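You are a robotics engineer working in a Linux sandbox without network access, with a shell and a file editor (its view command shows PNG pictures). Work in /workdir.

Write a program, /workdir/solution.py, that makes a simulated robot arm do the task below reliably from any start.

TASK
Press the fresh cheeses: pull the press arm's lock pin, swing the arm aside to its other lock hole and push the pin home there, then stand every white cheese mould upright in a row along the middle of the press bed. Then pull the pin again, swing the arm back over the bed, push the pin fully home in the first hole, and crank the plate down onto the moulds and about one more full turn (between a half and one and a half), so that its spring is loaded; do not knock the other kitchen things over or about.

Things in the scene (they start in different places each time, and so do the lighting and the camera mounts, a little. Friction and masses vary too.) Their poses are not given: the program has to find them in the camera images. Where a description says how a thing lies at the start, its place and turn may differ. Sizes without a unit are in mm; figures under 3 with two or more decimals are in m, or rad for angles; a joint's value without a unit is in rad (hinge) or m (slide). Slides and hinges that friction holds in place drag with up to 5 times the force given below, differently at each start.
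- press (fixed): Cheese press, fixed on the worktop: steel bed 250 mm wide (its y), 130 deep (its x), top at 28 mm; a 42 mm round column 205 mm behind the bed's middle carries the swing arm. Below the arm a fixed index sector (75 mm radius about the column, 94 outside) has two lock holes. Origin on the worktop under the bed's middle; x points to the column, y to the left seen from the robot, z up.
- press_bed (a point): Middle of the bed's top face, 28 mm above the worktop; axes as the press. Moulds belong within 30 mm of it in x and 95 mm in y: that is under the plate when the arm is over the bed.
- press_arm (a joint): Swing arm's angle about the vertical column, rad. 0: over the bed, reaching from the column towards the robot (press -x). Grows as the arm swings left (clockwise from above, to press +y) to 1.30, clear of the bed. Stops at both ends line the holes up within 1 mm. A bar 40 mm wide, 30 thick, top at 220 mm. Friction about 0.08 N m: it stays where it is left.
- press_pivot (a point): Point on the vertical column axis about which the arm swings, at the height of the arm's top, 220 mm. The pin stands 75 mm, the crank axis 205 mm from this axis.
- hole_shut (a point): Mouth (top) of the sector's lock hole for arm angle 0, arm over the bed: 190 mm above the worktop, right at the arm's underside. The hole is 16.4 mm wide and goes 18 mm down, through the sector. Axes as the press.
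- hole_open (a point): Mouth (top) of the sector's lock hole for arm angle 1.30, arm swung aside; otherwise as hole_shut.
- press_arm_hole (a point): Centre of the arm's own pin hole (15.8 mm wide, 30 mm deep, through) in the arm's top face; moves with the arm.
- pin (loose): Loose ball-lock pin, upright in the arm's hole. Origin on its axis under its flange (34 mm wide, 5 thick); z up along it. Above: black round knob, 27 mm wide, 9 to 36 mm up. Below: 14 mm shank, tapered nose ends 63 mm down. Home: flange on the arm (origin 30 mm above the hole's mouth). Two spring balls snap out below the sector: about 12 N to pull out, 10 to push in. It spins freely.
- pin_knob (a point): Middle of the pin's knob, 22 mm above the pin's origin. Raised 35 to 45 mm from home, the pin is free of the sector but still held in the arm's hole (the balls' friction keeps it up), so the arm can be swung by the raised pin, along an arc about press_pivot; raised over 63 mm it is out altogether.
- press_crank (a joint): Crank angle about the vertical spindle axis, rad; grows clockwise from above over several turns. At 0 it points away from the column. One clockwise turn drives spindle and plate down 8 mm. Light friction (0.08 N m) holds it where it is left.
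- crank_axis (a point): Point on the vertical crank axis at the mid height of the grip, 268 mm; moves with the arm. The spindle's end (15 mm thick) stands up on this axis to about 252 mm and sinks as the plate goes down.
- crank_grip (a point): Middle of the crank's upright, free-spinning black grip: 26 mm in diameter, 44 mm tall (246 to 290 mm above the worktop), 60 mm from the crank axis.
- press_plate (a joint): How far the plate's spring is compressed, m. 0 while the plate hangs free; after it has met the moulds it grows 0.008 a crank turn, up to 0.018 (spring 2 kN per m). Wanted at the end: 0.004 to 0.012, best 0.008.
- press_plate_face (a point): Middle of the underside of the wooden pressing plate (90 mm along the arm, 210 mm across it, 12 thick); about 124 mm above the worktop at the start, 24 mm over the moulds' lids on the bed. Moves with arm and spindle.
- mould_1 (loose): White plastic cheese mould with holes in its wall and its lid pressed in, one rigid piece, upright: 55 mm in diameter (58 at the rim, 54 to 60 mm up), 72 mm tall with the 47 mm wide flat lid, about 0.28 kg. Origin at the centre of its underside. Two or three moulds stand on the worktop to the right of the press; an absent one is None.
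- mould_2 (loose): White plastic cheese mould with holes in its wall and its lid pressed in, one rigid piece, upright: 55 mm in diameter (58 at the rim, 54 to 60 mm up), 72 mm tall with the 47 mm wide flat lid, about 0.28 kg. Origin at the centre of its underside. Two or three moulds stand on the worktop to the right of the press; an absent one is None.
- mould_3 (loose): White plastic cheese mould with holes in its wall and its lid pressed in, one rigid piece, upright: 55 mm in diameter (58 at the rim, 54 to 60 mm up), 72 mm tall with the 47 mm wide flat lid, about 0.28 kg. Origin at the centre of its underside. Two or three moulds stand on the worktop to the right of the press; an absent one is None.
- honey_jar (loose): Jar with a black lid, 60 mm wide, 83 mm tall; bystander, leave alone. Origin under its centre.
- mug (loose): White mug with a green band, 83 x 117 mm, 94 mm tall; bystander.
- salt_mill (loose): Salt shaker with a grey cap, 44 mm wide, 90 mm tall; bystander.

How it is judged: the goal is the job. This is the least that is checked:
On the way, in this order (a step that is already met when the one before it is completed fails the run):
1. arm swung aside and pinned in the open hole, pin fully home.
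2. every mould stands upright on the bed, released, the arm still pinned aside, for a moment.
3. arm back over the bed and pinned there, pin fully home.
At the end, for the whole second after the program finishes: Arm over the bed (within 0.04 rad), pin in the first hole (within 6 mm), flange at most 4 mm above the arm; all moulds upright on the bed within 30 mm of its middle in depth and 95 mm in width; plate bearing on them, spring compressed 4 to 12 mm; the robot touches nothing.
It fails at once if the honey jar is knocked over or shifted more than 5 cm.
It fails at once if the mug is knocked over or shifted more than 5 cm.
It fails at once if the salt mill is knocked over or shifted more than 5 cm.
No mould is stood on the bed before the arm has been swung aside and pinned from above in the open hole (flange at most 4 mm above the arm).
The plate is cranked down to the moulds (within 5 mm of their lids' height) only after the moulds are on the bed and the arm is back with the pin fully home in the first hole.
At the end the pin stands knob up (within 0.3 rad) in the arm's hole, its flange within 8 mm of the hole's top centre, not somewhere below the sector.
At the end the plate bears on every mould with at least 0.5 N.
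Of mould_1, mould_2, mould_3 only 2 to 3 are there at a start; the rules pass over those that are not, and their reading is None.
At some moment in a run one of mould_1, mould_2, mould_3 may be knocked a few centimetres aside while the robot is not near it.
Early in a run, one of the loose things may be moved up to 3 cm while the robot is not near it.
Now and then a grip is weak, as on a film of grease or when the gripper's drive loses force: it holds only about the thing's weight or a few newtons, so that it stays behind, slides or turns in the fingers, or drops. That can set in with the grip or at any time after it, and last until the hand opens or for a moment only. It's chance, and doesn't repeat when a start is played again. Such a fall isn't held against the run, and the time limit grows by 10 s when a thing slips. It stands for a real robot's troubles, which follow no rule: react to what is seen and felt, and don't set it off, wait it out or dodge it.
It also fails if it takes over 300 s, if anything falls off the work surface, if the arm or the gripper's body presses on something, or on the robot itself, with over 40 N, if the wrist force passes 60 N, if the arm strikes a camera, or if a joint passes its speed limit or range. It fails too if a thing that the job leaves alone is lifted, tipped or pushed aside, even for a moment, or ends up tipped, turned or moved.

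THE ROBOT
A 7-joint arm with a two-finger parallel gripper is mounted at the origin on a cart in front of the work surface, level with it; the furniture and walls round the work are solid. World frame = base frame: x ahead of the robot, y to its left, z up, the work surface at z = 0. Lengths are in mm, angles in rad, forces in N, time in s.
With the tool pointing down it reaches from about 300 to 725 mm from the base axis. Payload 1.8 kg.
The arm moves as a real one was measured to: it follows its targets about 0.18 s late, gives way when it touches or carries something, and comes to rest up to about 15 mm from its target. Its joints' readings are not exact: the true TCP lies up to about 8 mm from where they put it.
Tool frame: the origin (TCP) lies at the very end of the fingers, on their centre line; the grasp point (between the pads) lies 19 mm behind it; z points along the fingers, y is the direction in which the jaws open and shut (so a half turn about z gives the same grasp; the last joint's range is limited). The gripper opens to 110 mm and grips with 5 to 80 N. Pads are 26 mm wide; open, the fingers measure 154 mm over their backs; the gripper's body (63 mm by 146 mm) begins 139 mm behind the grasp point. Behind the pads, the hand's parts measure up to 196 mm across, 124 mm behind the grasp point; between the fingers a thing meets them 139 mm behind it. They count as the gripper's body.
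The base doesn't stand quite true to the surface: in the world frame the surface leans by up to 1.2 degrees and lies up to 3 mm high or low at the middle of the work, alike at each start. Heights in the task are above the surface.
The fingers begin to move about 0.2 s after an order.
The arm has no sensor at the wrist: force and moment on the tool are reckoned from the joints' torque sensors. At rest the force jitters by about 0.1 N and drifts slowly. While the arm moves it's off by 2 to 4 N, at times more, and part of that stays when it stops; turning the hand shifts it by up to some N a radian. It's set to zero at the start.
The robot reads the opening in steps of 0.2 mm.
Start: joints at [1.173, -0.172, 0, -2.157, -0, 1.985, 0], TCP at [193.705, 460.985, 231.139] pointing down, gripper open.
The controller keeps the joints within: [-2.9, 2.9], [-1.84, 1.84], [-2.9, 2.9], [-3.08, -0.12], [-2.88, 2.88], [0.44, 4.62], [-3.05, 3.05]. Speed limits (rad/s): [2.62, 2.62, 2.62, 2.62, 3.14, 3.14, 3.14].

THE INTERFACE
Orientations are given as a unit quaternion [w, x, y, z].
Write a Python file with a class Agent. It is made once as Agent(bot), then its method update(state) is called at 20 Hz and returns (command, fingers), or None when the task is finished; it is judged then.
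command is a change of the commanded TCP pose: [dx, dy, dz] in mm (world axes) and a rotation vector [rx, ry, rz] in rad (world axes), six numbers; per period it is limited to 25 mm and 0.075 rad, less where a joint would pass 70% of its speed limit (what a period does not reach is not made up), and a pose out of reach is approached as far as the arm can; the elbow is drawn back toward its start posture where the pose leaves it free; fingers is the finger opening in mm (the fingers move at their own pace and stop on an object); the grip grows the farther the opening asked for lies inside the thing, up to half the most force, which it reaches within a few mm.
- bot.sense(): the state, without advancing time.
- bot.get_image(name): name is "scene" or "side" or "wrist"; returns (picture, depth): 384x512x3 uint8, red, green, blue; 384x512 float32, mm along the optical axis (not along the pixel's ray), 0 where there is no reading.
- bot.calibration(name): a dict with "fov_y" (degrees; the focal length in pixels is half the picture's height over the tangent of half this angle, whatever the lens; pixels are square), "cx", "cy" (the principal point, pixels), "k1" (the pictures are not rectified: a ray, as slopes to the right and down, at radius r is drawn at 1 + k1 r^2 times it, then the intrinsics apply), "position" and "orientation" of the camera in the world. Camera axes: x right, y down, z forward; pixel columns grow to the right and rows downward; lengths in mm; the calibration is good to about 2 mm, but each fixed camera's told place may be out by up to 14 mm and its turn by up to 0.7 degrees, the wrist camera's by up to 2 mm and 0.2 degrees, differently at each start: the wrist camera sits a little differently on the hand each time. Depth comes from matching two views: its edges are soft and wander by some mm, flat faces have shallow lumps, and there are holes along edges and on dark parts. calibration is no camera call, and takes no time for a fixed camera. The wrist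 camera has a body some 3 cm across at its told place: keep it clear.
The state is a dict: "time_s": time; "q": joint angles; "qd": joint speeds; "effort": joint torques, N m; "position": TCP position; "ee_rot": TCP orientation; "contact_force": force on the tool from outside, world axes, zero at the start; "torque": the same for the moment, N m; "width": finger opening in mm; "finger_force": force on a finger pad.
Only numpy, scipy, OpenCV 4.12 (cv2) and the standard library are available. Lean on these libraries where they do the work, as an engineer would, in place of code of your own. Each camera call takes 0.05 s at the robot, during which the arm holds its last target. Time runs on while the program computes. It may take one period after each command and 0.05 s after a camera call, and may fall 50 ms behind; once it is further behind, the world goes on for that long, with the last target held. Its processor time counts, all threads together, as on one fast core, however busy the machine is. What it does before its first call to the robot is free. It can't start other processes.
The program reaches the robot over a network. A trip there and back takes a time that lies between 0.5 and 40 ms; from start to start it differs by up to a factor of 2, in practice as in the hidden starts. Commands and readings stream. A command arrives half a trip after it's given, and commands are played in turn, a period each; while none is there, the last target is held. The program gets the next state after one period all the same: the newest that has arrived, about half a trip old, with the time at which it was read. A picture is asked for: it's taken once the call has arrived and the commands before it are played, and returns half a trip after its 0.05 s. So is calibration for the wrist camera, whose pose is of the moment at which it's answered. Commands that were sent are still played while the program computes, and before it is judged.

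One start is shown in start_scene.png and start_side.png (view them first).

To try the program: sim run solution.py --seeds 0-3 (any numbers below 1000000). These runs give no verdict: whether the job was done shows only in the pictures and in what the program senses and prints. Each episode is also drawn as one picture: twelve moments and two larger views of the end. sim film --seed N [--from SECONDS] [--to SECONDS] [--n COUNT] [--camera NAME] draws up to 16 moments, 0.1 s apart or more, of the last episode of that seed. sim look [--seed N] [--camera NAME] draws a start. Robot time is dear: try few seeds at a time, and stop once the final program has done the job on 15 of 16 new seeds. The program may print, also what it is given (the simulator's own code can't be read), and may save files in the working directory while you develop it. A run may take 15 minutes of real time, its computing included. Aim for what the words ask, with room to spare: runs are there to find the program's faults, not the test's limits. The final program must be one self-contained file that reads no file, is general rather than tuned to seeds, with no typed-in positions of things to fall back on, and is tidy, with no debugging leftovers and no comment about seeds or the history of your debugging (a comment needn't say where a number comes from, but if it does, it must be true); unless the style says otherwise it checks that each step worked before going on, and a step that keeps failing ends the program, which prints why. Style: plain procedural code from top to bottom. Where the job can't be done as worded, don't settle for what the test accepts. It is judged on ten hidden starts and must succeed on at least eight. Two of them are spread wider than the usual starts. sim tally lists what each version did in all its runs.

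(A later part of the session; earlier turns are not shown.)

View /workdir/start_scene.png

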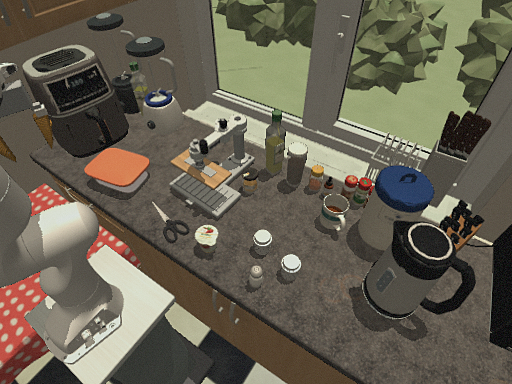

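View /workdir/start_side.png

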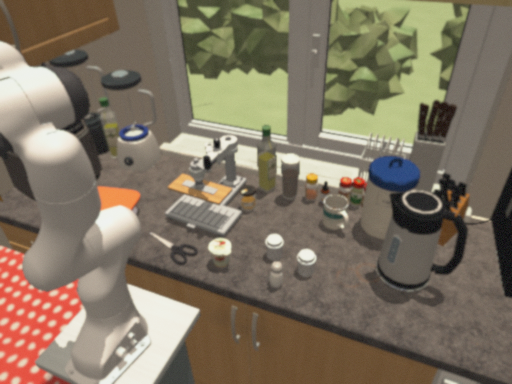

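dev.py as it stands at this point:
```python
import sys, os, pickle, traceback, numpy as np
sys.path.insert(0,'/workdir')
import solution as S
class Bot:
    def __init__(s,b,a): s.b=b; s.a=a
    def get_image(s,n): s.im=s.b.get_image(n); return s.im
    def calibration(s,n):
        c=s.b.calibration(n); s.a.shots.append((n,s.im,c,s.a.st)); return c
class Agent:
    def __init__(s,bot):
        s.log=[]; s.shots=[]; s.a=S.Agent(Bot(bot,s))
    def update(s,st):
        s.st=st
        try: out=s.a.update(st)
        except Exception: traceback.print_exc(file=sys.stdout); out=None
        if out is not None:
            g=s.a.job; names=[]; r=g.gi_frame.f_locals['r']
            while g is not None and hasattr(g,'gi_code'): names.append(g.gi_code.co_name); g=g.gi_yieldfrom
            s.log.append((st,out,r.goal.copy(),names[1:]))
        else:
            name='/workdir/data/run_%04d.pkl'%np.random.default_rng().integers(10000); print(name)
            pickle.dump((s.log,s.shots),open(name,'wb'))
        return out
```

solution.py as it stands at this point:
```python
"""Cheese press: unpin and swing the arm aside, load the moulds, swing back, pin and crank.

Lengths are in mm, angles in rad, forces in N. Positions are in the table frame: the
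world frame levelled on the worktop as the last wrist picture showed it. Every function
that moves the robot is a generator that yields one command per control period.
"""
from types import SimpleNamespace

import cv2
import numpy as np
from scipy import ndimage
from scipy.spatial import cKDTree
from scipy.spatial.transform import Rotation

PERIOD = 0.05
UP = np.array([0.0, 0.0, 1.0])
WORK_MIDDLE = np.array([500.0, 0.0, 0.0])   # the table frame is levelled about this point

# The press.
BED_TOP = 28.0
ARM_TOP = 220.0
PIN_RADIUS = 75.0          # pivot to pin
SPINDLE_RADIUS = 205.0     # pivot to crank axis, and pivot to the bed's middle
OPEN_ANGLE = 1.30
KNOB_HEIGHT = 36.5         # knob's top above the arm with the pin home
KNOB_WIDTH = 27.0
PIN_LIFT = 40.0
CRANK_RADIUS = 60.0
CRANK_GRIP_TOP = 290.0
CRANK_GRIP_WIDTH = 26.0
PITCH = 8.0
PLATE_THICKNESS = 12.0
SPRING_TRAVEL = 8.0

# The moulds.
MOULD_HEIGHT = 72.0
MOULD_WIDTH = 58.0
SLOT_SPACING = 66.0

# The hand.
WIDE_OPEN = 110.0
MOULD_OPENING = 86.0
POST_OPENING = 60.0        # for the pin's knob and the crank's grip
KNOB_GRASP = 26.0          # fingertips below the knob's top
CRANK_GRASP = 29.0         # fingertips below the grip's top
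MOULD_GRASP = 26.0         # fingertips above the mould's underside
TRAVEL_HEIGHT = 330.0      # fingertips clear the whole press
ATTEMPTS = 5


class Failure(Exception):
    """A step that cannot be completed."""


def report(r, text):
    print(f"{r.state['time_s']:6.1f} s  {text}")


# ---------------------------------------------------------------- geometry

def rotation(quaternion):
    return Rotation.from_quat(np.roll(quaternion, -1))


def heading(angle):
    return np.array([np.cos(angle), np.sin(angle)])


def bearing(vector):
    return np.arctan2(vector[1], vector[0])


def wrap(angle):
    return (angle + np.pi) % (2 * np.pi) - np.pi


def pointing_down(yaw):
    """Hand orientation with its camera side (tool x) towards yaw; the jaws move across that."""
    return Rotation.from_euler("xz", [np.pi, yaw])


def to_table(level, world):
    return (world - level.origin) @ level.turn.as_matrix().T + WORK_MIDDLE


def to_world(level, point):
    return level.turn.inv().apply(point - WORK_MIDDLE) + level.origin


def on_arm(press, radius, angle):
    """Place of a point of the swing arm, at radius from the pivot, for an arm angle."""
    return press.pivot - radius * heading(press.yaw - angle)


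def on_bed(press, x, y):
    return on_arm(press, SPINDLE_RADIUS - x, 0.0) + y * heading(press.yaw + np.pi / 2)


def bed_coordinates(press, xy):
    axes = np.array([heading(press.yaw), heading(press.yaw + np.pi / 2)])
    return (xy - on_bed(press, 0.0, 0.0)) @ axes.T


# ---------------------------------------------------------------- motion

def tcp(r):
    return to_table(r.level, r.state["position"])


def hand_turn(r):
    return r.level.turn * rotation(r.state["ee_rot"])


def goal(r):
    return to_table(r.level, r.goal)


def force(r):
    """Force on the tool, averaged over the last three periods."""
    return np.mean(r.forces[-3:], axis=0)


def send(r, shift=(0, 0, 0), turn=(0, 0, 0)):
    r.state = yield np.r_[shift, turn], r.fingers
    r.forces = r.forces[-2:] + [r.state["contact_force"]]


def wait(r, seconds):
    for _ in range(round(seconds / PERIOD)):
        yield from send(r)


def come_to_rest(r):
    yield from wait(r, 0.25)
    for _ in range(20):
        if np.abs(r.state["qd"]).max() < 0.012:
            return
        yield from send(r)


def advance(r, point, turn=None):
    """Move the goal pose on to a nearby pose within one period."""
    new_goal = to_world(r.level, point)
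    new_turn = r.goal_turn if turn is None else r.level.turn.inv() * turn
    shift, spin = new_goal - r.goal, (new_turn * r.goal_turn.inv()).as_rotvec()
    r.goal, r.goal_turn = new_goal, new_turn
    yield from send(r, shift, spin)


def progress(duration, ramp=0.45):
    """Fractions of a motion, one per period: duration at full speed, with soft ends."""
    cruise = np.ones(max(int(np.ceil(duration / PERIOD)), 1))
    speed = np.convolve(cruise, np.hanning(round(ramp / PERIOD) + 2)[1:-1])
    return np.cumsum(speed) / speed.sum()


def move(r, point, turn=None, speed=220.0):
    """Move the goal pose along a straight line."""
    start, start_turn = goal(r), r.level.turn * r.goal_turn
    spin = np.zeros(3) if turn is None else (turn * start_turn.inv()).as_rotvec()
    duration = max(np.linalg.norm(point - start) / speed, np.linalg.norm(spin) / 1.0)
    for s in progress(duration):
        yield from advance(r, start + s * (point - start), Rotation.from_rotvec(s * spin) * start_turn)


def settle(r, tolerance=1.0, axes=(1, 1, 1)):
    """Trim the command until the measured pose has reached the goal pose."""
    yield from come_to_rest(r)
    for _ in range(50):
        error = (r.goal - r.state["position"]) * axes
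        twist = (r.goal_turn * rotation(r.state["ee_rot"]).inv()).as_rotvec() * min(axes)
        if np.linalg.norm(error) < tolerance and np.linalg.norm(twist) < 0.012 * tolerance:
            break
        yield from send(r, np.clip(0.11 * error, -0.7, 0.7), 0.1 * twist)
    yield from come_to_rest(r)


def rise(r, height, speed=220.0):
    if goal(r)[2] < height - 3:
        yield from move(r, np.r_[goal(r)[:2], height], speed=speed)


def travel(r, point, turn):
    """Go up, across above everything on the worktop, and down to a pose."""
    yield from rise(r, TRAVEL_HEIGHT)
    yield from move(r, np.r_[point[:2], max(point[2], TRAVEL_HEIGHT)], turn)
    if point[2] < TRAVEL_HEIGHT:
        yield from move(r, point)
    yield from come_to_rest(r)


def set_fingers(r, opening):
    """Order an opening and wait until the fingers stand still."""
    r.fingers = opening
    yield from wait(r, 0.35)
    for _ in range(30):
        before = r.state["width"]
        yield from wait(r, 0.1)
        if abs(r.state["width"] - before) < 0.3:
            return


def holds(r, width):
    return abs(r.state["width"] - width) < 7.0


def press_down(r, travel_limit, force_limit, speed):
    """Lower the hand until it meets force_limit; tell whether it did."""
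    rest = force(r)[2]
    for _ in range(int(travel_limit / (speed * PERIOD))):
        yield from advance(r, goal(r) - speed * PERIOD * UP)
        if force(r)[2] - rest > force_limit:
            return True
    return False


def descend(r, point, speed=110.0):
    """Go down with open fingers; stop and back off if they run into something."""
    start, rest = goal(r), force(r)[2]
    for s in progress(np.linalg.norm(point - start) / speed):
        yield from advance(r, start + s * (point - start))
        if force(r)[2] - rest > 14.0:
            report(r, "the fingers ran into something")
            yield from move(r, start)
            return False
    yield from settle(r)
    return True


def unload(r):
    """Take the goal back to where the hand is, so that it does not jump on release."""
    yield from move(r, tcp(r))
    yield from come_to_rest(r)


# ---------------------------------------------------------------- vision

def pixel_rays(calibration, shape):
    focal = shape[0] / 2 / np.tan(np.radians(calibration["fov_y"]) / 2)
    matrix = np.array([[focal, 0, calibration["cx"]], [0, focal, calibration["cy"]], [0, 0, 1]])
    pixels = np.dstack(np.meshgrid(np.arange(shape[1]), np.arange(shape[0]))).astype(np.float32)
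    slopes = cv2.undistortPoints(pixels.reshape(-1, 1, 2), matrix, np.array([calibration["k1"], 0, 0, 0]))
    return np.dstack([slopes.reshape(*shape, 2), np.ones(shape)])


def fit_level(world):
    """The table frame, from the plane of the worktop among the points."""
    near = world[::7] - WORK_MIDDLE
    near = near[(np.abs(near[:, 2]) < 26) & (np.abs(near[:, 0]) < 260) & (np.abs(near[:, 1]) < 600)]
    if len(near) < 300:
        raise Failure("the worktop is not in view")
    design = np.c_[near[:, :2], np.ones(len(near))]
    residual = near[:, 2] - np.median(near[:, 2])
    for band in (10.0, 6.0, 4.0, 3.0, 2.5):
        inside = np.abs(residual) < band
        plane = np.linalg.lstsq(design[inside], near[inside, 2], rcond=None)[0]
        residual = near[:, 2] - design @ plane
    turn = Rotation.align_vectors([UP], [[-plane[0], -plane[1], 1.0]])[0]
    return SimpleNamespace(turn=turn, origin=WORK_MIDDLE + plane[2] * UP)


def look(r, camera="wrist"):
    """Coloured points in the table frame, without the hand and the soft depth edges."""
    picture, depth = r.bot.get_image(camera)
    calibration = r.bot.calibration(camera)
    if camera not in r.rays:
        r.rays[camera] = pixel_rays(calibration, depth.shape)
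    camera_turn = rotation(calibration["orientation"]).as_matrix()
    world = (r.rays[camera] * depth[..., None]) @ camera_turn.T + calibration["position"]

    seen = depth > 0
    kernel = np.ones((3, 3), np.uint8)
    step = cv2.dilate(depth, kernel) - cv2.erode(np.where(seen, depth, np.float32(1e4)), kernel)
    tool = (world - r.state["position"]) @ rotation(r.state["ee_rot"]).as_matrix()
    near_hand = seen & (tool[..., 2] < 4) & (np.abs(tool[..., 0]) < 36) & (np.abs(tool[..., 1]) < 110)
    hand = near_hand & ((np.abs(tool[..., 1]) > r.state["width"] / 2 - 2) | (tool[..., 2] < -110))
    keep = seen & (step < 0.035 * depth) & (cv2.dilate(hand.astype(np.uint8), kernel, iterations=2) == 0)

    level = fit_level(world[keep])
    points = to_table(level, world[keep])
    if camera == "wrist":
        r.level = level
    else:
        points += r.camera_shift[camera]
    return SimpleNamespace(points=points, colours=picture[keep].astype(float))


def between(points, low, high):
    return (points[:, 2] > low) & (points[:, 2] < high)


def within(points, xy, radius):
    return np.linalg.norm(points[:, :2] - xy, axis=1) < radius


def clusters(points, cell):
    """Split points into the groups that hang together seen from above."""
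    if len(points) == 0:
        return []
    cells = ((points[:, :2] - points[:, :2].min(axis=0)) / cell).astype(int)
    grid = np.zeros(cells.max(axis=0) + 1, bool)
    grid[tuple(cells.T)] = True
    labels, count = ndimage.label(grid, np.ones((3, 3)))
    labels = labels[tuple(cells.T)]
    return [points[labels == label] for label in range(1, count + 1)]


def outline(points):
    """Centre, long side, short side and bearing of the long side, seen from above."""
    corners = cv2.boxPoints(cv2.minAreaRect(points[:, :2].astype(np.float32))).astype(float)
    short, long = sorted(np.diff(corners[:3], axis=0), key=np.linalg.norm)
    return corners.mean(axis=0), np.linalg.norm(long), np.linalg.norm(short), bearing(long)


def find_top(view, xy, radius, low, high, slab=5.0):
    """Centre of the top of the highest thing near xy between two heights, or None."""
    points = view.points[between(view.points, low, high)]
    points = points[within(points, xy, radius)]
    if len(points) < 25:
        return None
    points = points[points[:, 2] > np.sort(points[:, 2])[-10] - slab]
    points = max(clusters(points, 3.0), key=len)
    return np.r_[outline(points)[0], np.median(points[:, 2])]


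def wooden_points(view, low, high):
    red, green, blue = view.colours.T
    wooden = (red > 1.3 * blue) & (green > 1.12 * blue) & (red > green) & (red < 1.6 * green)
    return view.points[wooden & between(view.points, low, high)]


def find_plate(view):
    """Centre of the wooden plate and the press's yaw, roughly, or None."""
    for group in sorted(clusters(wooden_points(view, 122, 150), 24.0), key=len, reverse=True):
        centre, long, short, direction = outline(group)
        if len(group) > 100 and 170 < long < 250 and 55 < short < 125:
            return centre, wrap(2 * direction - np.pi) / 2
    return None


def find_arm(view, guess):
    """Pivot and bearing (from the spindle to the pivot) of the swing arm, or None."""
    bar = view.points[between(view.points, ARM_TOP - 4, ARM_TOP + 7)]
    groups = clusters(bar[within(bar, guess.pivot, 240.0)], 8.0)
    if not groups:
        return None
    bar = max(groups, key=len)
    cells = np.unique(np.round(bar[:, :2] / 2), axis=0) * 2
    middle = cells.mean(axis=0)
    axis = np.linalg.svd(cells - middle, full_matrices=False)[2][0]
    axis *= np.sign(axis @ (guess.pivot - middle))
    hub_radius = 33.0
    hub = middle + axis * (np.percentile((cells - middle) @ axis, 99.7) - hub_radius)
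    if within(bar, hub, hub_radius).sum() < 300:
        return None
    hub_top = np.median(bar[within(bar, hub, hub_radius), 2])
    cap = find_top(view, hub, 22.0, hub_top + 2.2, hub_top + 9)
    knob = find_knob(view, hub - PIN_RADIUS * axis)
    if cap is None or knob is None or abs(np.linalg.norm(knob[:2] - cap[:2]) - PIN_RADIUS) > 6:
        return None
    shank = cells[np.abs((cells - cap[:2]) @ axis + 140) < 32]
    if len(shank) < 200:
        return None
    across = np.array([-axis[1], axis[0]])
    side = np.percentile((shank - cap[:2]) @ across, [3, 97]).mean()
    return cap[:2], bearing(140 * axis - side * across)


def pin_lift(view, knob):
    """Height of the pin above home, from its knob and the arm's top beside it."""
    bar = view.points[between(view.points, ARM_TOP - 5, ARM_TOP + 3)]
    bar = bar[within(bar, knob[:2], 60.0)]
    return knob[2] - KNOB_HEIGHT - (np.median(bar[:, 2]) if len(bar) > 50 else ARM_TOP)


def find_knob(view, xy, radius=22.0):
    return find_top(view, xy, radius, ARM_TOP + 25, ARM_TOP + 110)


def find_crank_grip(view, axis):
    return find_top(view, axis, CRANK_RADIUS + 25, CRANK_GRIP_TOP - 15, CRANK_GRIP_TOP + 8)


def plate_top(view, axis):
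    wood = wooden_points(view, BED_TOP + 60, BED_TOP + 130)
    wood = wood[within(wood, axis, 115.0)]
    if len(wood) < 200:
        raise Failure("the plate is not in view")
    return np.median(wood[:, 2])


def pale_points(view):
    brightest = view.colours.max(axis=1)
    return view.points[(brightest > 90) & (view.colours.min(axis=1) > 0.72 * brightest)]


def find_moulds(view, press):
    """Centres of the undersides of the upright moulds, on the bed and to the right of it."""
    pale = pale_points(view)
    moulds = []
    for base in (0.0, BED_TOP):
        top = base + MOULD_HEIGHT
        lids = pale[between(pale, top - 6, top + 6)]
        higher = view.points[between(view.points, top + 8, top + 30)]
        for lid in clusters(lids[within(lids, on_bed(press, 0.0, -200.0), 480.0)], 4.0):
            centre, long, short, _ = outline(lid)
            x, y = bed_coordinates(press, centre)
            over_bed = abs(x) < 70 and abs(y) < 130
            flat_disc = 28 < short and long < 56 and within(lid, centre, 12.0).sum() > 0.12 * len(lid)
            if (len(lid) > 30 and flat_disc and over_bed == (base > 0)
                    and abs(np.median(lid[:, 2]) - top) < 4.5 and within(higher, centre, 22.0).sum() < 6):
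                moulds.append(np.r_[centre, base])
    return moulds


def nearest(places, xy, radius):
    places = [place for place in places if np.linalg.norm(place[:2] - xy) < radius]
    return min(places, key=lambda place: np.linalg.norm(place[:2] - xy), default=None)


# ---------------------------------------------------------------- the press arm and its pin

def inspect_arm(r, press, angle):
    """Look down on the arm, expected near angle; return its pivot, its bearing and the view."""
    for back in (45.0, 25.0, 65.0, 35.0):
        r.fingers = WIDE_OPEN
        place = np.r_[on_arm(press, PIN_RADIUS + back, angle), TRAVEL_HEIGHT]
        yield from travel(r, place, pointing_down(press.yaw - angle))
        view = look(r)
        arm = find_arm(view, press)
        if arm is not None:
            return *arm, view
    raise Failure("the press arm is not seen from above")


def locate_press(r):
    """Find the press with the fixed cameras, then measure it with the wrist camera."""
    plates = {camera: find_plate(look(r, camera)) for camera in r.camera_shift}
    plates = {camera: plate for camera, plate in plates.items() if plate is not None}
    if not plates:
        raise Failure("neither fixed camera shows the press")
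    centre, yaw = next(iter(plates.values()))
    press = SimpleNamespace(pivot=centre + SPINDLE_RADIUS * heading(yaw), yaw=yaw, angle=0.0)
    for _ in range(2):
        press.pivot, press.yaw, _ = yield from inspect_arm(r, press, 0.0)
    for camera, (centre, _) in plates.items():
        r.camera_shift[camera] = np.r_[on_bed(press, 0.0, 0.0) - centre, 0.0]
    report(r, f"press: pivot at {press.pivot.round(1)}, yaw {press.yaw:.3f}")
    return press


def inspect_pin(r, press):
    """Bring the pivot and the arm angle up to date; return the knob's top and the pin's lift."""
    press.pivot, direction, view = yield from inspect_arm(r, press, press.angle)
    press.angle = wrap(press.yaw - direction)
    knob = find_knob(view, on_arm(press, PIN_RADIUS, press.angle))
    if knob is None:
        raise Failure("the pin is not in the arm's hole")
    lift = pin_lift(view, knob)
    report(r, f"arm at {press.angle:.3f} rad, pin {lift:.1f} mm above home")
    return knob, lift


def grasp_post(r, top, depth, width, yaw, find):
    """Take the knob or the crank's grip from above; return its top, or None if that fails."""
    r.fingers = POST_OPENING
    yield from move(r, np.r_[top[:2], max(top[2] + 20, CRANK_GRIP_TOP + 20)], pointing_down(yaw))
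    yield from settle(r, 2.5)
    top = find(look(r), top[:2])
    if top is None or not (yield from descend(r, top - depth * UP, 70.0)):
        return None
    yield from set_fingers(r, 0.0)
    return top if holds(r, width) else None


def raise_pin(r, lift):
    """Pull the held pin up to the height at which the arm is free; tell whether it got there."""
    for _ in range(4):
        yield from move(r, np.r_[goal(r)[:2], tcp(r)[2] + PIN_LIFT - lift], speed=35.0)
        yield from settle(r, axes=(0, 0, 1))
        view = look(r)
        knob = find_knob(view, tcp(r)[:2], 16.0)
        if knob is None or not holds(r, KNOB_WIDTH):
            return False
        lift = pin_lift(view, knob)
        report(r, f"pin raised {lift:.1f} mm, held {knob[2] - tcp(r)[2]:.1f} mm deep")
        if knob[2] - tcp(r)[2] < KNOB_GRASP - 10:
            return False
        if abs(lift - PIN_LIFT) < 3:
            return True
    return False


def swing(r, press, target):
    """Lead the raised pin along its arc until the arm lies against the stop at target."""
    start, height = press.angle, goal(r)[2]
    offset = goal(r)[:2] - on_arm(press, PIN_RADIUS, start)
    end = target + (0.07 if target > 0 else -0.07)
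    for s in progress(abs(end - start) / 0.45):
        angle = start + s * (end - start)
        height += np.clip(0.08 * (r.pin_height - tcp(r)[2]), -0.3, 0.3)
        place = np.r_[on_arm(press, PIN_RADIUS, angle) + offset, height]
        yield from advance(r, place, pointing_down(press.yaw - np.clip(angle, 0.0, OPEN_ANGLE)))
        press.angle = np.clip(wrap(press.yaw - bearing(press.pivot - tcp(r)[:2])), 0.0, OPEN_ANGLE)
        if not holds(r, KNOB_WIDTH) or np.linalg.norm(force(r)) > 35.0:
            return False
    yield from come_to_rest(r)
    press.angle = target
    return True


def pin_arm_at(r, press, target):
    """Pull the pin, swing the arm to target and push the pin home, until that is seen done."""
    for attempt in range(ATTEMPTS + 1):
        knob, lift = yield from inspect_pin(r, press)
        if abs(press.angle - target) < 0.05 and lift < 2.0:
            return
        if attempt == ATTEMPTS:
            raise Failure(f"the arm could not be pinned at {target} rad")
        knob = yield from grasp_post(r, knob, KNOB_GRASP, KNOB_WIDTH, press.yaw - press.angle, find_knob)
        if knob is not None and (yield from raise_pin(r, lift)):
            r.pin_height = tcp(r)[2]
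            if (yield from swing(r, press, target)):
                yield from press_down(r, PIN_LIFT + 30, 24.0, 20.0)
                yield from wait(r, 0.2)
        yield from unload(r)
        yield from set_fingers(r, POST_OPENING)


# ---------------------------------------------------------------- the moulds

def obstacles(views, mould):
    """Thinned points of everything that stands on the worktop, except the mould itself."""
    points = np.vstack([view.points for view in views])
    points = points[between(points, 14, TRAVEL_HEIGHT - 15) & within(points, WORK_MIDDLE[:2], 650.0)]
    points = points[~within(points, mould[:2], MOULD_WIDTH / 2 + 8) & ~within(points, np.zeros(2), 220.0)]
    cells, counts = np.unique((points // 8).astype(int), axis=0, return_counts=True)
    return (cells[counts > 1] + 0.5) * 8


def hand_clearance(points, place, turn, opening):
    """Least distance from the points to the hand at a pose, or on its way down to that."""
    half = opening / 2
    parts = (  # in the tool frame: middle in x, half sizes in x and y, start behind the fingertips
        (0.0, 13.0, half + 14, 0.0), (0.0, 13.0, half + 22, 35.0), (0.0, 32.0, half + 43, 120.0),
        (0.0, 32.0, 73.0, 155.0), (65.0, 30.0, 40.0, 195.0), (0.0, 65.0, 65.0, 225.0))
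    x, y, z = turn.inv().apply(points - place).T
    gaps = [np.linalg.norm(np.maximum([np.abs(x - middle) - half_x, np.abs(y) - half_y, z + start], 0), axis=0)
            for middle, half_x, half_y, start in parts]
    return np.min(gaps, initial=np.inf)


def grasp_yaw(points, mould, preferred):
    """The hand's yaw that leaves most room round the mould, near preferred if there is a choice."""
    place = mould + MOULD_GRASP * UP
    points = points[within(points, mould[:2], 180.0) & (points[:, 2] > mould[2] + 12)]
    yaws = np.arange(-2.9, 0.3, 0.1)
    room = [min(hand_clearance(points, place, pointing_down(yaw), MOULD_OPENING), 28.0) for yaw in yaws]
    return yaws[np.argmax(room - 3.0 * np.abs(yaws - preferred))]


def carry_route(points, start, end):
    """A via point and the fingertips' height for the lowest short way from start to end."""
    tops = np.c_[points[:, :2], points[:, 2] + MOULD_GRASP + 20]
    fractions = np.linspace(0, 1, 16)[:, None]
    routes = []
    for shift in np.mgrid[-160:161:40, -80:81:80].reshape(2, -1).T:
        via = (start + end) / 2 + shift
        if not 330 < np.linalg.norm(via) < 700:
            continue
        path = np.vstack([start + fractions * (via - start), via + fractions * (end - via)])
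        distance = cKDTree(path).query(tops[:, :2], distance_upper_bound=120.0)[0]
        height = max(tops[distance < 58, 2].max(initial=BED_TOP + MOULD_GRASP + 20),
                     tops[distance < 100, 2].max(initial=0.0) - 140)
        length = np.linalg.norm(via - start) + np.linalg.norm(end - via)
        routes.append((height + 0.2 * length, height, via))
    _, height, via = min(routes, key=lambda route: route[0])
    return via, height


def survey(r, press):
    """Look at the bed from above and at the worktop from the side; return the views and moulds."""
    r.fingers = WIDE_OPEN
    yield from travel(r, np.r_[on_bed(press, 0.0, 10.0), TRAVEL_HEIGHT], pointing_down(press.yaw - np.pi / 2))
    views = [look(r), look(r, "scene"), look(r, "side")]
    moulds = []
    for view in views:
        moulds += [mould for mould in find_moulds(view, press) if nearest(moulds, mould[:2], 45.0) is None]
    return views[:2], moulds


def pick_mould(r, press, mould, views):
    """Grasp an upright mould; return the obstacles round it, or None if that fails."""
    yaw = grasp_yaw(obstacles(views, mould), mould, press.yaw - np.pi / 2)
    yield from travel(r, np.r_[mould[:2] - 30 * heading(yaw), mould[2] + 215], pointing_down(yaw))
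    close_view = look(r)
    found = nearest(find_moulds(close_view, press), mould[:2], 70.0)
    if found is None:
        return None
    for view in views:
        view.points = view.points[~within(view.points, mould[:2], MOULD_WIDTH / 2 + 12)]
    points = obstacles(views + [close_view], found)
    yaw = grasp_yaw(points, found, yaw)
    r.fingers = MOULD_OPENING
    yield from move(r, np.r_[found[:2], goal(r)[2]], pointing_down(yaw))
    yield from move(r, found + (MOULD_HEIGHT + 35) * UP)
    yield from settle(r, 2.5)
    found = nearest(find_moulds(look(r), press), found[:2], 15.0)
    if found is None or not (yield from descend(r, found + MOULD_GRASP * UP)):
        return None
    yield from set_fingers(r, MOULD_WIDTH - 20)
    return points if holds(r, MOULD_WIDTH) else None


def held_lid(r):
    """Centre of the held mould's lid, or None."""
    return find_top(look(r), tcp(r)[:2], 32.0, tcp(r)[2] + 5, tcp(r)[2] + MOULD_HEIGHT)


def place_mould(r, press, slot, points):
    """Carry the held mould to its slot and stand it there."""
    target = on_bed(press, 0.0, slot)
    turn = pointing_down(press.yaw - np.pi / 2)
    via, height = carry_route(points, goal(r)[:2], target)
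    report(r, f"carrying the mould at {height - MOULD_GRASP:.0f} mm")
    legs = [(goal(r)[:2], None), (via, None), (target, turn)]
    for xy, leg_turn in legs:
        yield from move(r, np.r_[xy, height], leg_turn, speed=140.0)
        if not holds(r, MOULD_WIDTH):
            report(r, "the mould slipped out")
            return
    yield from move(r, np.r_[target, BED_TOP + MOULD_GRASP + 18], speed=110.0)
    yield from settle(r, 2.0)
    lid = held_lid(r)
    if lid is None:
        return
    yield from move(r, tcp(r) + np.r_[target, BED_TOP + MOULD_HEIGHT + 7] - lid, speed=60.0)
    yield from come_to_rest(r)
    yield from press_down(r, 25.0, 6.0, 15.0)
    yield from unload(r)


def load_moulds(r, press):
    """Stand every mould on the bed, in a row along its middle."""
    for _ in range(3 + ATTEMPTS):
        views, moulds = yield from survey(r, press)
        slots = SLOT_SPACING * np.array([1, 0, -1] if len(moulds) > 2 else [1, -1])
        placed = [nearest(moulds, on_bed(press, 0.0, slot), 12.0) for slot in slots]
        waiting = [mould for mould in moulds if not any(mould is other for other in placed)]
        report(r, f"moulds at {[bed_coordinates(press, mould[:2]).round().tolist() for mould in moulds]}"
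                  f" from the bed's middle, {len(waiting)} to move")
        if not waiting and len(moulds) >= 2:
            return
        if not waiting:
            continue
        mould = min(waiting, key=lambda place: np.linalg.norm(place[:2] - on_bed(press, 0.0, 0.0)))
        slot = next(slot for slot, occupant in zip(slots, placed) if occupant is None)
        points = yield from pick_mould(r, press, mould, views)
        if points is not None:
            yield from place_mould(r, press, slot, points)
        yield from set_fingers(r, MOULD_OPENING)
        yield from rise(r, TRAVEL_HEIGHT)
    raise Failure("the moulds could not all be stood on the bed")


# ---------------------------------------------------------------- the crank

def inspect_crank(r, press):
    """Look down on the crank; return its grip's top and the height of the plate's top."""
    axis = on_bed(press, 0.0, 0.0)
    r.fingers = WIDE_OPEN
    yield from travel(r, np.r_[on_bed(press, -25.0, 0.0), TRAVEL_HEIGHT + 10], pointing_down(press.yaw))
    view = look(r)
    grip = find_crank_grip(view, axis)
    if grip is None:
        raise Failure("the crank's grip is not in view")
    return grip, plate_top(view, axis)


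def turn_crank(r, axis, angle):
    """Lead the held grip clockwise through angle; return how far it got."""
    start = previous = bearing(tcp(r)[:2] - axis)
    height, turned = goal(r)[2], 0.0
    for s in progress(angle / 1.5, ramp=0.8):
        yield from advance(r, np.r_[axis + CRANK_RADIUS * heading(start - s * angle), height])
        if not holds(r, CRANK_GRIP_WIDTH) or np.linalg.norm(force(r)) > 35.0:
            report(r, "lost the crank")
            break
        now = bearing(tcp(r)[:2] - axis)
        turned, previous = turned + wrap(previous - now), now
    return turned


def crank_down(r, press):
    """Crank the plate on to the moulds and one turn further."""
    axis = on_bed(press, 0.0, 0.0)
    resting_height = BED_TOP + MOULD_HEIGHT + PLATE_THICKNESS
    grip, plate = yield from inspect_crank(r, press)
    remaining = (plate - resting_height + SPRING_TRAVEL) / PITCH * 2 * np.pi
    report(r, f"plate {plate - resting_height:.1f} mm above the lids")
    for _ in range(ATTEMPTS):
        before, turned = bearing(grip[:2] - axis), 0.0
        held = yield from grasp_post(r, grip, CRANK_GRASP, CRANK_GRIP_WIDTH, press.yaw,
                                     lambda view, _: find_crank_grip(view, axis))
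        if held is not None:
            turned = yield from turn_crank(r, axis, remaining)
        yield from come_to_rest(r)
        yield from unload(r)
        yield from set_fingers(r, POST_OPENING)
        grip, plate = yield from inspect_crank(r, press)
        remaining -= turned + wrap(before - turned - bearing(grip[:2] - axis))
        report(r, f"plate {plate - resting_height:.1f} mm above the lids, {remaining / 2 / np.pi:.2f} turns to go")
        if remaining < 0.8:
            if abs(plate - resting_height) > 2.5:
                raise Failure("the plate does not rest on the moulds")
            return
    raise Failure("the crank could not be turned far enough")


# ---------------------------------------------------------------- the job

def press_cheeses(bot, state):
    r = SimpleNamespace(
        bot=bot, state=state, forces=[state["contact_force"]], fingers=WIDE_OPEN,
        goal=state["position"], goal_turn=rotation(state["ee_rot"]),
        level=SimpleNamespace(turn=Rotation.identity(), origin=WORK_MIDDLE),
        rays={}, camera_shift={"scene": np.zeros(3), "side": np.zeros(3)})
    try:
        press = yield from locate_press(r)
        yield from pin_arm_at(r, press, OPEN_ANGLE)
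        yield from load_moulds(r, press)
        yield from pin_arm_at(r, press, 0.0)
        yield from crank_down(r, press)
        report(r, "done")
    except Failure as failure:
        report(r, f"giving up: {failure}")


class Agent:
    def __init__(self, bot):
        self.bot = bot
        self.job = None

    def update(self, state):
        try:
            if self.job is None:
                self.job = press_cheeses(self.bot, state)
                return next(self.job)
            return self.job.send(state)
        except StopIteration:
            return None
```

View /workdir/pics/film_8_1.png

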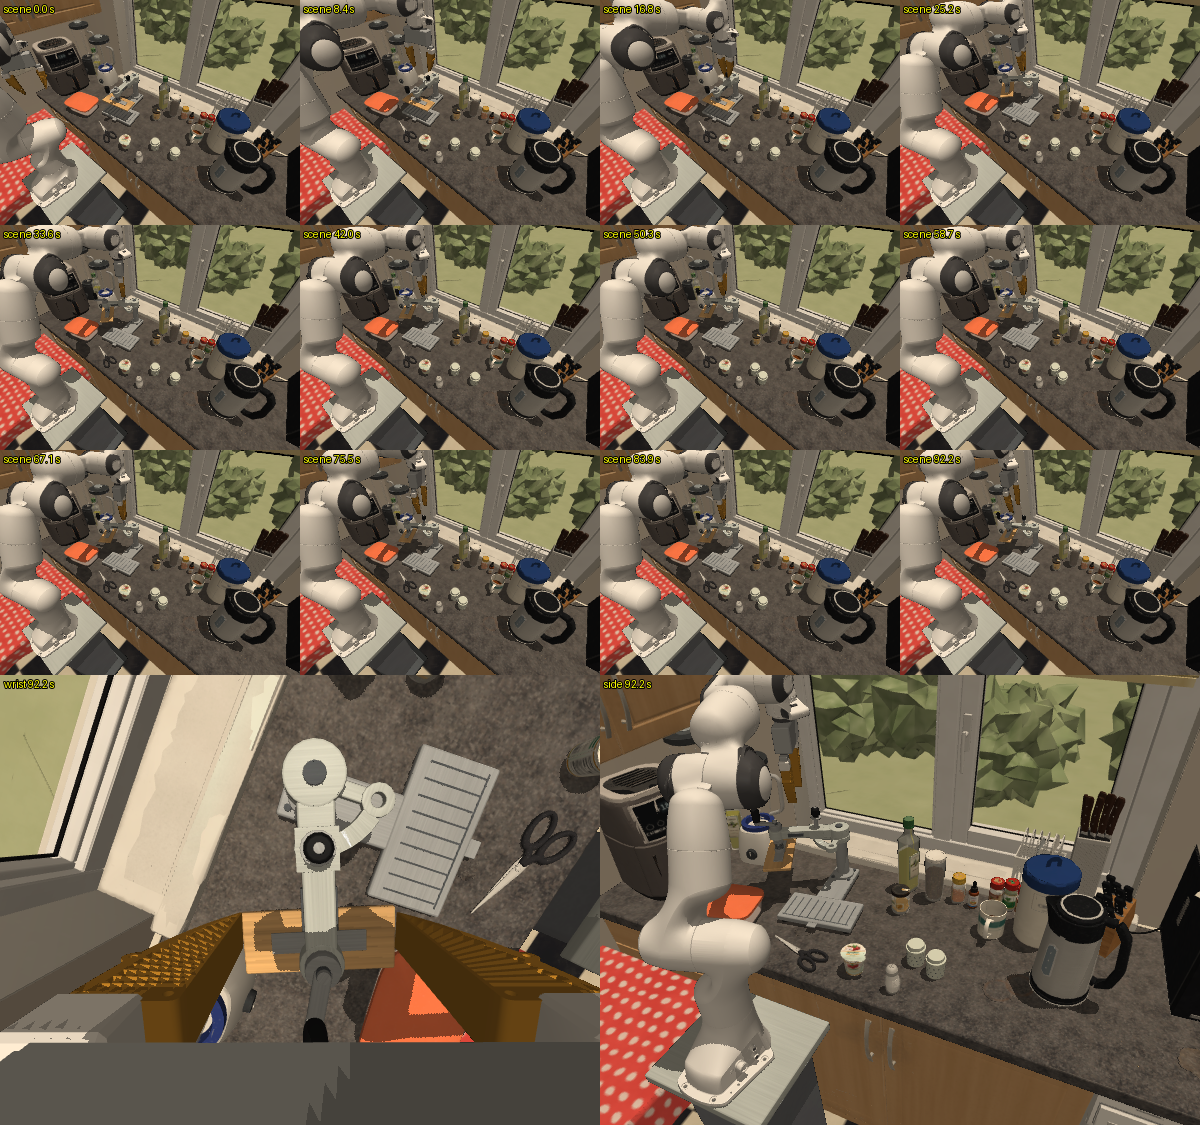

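```bash
cd /workdir; python3 - <<'E'
import re
s=open('solution.py').read()
a=s.index('def send(r'); b=s.index('def rise(')
s=s[:a]+'''def advance(r, point=None, turn=None, track=None):
    """Spend one period, moving the goal pose on to a nearby pose if one is given.

    The arm is soft and its joints stick, so the command is the goal plus a trim. Along
    the axes flagged in track, the trim takes up the gap between the measured pose and
    the goal of one lag ago.
    """
    if point is not None:
        r.goal = to_world(r.level, point)
    if turn is not None:
        r.goal_turn = r.level.turn.inv() * turn
    r.trail = r.trail[-LAG_PERIODS:] + [(r.goal, r.goal_turn)]
    if track is not None:
        due, due_turn = r.trail[0]
        r.trim = r.trim + np.clip(TRIM_GAIN * (due - r.state["position"]), -1.5, 1.5) * track
        r.trim = np.clip(r.trim, -MOST_TRIM, MOST_TRIM)
        twist = (due_turn * rotation(r.state["ee_rot"]).inv()).as_rotvec()
        r.twist_trim = np.clip(r.twist_trim + TRIM_GAIN * twist, -0.15, 0.15)
    target, target_turn = r.goal + r.trim, Rotation.from_rotvec(r.twist_trim) * r.goal_turn
    command = np.r_[target - r.target, (target_turn * r.target_turn.inv()).as_rotvec()]
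    r.target, r.target_turn = target, target_turn
    r.state = yield command, r.fingers
    r.forces = r.forces[-2:] + [r.state["contact_force"]]


def wait(r, seconds):
    for _ in range(round(seconds / PERIOD)):
        yield from advance(r)


def come_to_rest(r, least=0.25):
    yield from wait(r, least)
    for _ in range(20):
        if np.abs(r.state["qd"]).max() < 0.015:
            return
        yield from advance(r)


def progress(duration, ramp=0.45):
    """Fractions of a motion, one per period: duration at full speed, with soft ends."""
    cruise = np.ones(max(int(np.ceil(duration / PERIOD)), 1))
    speed = np.convolve(cruise, np.hanning(round(ramp / PERIOD) + 2)[1:-1])
    return np.cumsum(speed) / speed.sum()


def move(r, point, turn=None, speed=220.0, track=None):
    """Move the goal pose along a straight line; without tracking, the trim fades out."""
    start, start_turn = goal(r), r.level.turn * r.goal_turn
    trim, twist_trim = r.trim, r.twist_trim
    spin = np.zeros(3) if turn is None else (turn * start_turn.inv()).as_rotvec()
    duration = max(np.linalg.norm(point - start) / speed, np.linalg.norm(spin) / 0.9)
    for s in progress(duration):
        if track is None:
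            r.trim, r.twist_trim = (1 - s) * trim, (1 - s) * twist_trim
        yield from advance(r, start + s * (point - start), Rotation.from_rotvec(s * spin) * start_turn, track)


def settle(r, tolerance=1.0, track=EVERY_AXIS):
    """Track the goal until the measured pose has reached it."""
    for period in range(60):
        error = (r.goal - r.state["position"]) * track
        if period >= LAG_PERIODS and np.linalg.norm(error) < tolerance:
            break
        yield from advance(r, track=track)
    yield from come_to_rest(r, 0.1)


'''+s[b:]
s=s.replace('''UP = np.array([0.0, 0.0, 1.0])
''','''LAG_PERIODS = 4            # the arm follows its targets this late
TRIM_GAIN = 0.09           # share of the pose error added to the command per period
MOST_TRIM = 70.0
UP = np.array([0.0, 0.0, 1.0])
EVERY_AXIS = np.ones(3)
''')
s=s.replace('''        yield from advance(r, start + s * (point - start))
        if force(r)[2] - rest > 14.0:''','''        yield from advance(r, start + s * (point - start), track=EVERY_AXIS)
        if force(r)[2] - rest > 10.0:''')
s=s.replace('''def unload(r):
    """Take the goal back to where the hand is, so that it does not jump on release."""
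    yield from move(r, tcp(r))
    yield from come_to_rest(r)
''','''def lead_round(r, centre, radius, angle, rate, width, turn_hand):
    """Lead a held post clockwise through angle about centre; return how far it went.

    The goal runs ahead along the tangent by as much as the drag needs. The motion ends
    early if the post leaves the fingers or sticks.
    """
    start, height, start_turn = bearing(tcp(r)[:2] - centre), tcp(r)[2], r.level.turn * r.goal_turn
    plan = angle * np.r_[progress(abs(angle) / rate, ramp=0.7), np.ones(26)]
    turned = lead = 0.0
    for period, wanted in enumerate(plan):
        behind = plan[max(period - LAG_PERIODS, 0)] - turned
        lead = np.clip(lead + TRIM_GAIN * radius * behind, -MOST_TRIM, MOST_TRIM)
        place = centre + radius * heading(start - wanted) + lead * heading(start - turned - np.pi / 2)
        turn = Rotation.from_rotvec(-turned * UP) * start_turn if turn_hand else None
        yield from advance(r, np.r_[place, height], turn, track=UP)
        if not holds(r, width) or abs(behind) > 0.9 or np.linalg.norm(force(r)) > 30.0:
            report(r, "the hand lost its hold, or the thing stuck")
            break
        turned += wrap(start - turned - bearing(tcp(r)[:2] - centre))
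        if wanted == angle and abs(angle - turned) < 0.02:
            break
    return turned


def release(r, opening):
    """Take the load off the hand, so that it does not jump, and open the fingers."""
    yield from move(r, tcp(r))
    yield from come_to_rest(r, 0.15)
    yield from set_fingers(r, opening)
''')
a=s.index('def raise_pin('); b=s.index('# ---------------------------------------------------------------- the moulds')
s=s[:a]+'''def raise_pin(r, lift):
    """Pull the held pin up to the height at which the arm is free; tell whether it got there."""
    free_height = tcp(r)[2] + PIN_LIFT - lift
    if lift < 10:   # the balls let go with a jerk, so the first pull is a short one
        yield from move(r, goal(r) + 16 * UP, speed=40.0, track=UP)
        yield from settle(r, 6.0, track=UP)
    for _ in range(3):
        yield from move(r, np.r_[goal(r)[:2], free_height], speed=35.0, track=UP)
        yield from settle(r, track=UP)
        view = look(r)
        knob = find_knob(view, tcp(r)[:2], 16.0)
        if knob is None or not holds(r, KNOB_WIDTH) or knob[2] - tcp(r)[2] < KNOB_GRASP - 10:
            report(r, "the pin slipped in the fingers")
            return False
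        lift = pin_lift(view, knob)
        report(r, f"pin raised {lift:.1f} mm")
        if abs(lift - PIN_LIFT) < 3:
            return True
        free_height = tcp(r)[2] + PIN_LIFT - lift
    return False


def swing(r, press, target):
    """Lead the raised pin round until the arm lies against the stop at target; tell whether it does."""
    beyond = 0.1 if target > 0 else -0.1
    press.angle += yield from lead_round(r, press.pivot, PIN_RADIUS, target + beyond - press.angle,
                                         0.45, KNOB_WIDTH, turn_hand=True)
    report(r, f"swung to {press.angle:.3f} rad")
    return holds(r, KNOB_WIDTH) and abs(press.angle - target) < 0.1


def push_pin_home(r):
    """Ease the side load, keeping the arm against its stop, and push the pin down."""
    side_load = np.r_[goal(r)[:2] - tcp(r)[:2], 0.0]
    yield from move(r, goal(r) - 0.6 * side_load, track=UP)
    yield from press_down(r, PIN_LIFT + 90, 24.0, 45.0)
    yield from wait(r, 0.2)


def pin_arm_at(r, press, target):
    """Pull the pin, swing the arm to target and push the pin home, until that is seen done."""
    for attempt in range(ATTEMPTS + 1):
        knob, lift = yield from inspect_pin(r, press)
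        if abs(press.angle - target) < 0.05 and lift < 2.0:
            return
        if attempt == ATTEMPTS:
            raise Failure(f"the arm could not be pinned at {target} rad")
        knob = yield from grasp_post(r, knob, KNOB_GRASP, KNOB_WIDTH, press.yaw - press.angle, find_knob)
        if knob is not None and (yield from raise_pin(r, lift)) and (yield from swing(r, press, target)):
            yield from push_pin_home(r)
        yield from release(r, POST_OPENING)


'''+s[b:]
s=s.replace('''pointing_down(yaw))
    yield from settle(r, 2.5)
    top = find''','''pointing_down(yaw))
    yield from come_to_rest(r)
    top = find''')
s=s.replace('''    yield from settle(r, 2.5)
    found = nearest''','''    yield from come_to_rest(r)
    found = nearest''')
s=s.replace("leg_turn, speed=140.0)","leg_turn, speed=140.0, track=EVERY_AXIS)").replace("MOULD_GRASP + 18], speed=110.0)","MOULD_GRASP + 18], speed=110.0, track=EVERY_AXIS)")
s=s.replace('''- lid, speed=60.0)
    yield from come_to_rest(r)
    yield from press_down(r, 25.0, 6.0, 15.0)
    yield from unload(r)
''','''- lid, speed=60.0, track=EVERY_AXIS)
    yield from settle(r, 2.0)
    yield from press_down(r, 35.0, 6.0, 25.0)
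''').replace('''        yield from set_fingers(r, MOULD_OPENING)
        yield from rise(r, TRAVEL_HEIGHT)
''','''        yield from release(r, MOULD_OPENING)
        yield from rise(r, TRAVEL_HEIGHT)
''')
a=s.index('def turn_crank('); b=s.index('def crank_down(')
s=s[:a]+s[b:]
s=s.replace('''turn_crank(r, axis, remaining)
        yield from come_to_rest(r)
        yield from unload(r)
        yield from set_fingers(r, POST_OPENING)
''','''lead_round(r, axis, CRANK_RADIUS, remaining, 1.5, CRANK_GRIP_WIDTH, turn_hand=False)
        yield from release(r, POST_OPENING)
''')
s=s.replace('''        goal=state["position"], goal_turn=rotation(state["ee_rot"]),
''','''        goal=state["position"], goal_turn=rotation(state["ee_rot"]), trail=[],
        target=state["position"], target_turn=rotation(state["ee_rot"]),
        trim=np.zeros(3), twist_trim=np.zeros(3),
''')
open('solution.py','w').write(s)
E
time sim run dev.py --seeds 1
```

```text
seed 1: ran (151.36 s, 0.92 s of it while the program computed)
  peaks (forces smoothed over 0.04 s; joint_speed as a share of its limit): {'wrist_N': 26.99, 'joint_speed': 0.4}
  printed:
       7.5 s  press: pivot at [716.1  96.7], yaw 0.132
       9.3 s  arm at 0.002 rad, pin 0.4 mm above home
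      18.2 s  pin raised 41.1 mm
      23.3 s  swung to 1.380 rad
      29.8 s  arm at 1.305 rad, pin 0.3 mm above home
      31.7 s  moulds at [[-122.0, -351.0], [-122.0, -476.0]] from the bed's middle, 2 to move
      44.0 s  carrying the mould at 64 mm
      58.9 s  moulds at [[2.0, 58.0], [-153.0, -416.0]] from the bed's middle, 1 to move
      71.5 s  carrying the mould at 56 mm
      85.6 s  moulds at [[1.0, 58.0], [2.0, -70.0]] from the bed's middle, 0 to move
      88.5 s  arm at 1.307 rad, pin 0.5 mm above home
      97.2 s  the pin slipped in the fingers
     100.2 s  arm at 1.310 rad, pin 0.5 mm above home
     112.0 s  pin raised 41.1 mm
     117.2 s  swung to -0.062 rad
     123.8 s  arm at -0.010 rad, pin 0.3 mm above home
     125.3 s  plate 24.1 mm above the lids
     149.8 s  plate 0.3 mm above the lids, 0.00 turns to go
     149.8 s  done
    /workdir/data/run_3778.pkl
seed 1 drawn, picture: /workdir/pics/film_9_1.png
1 run

real	2m42.473s
user	0m0.033s
sys	0m0.004s
```

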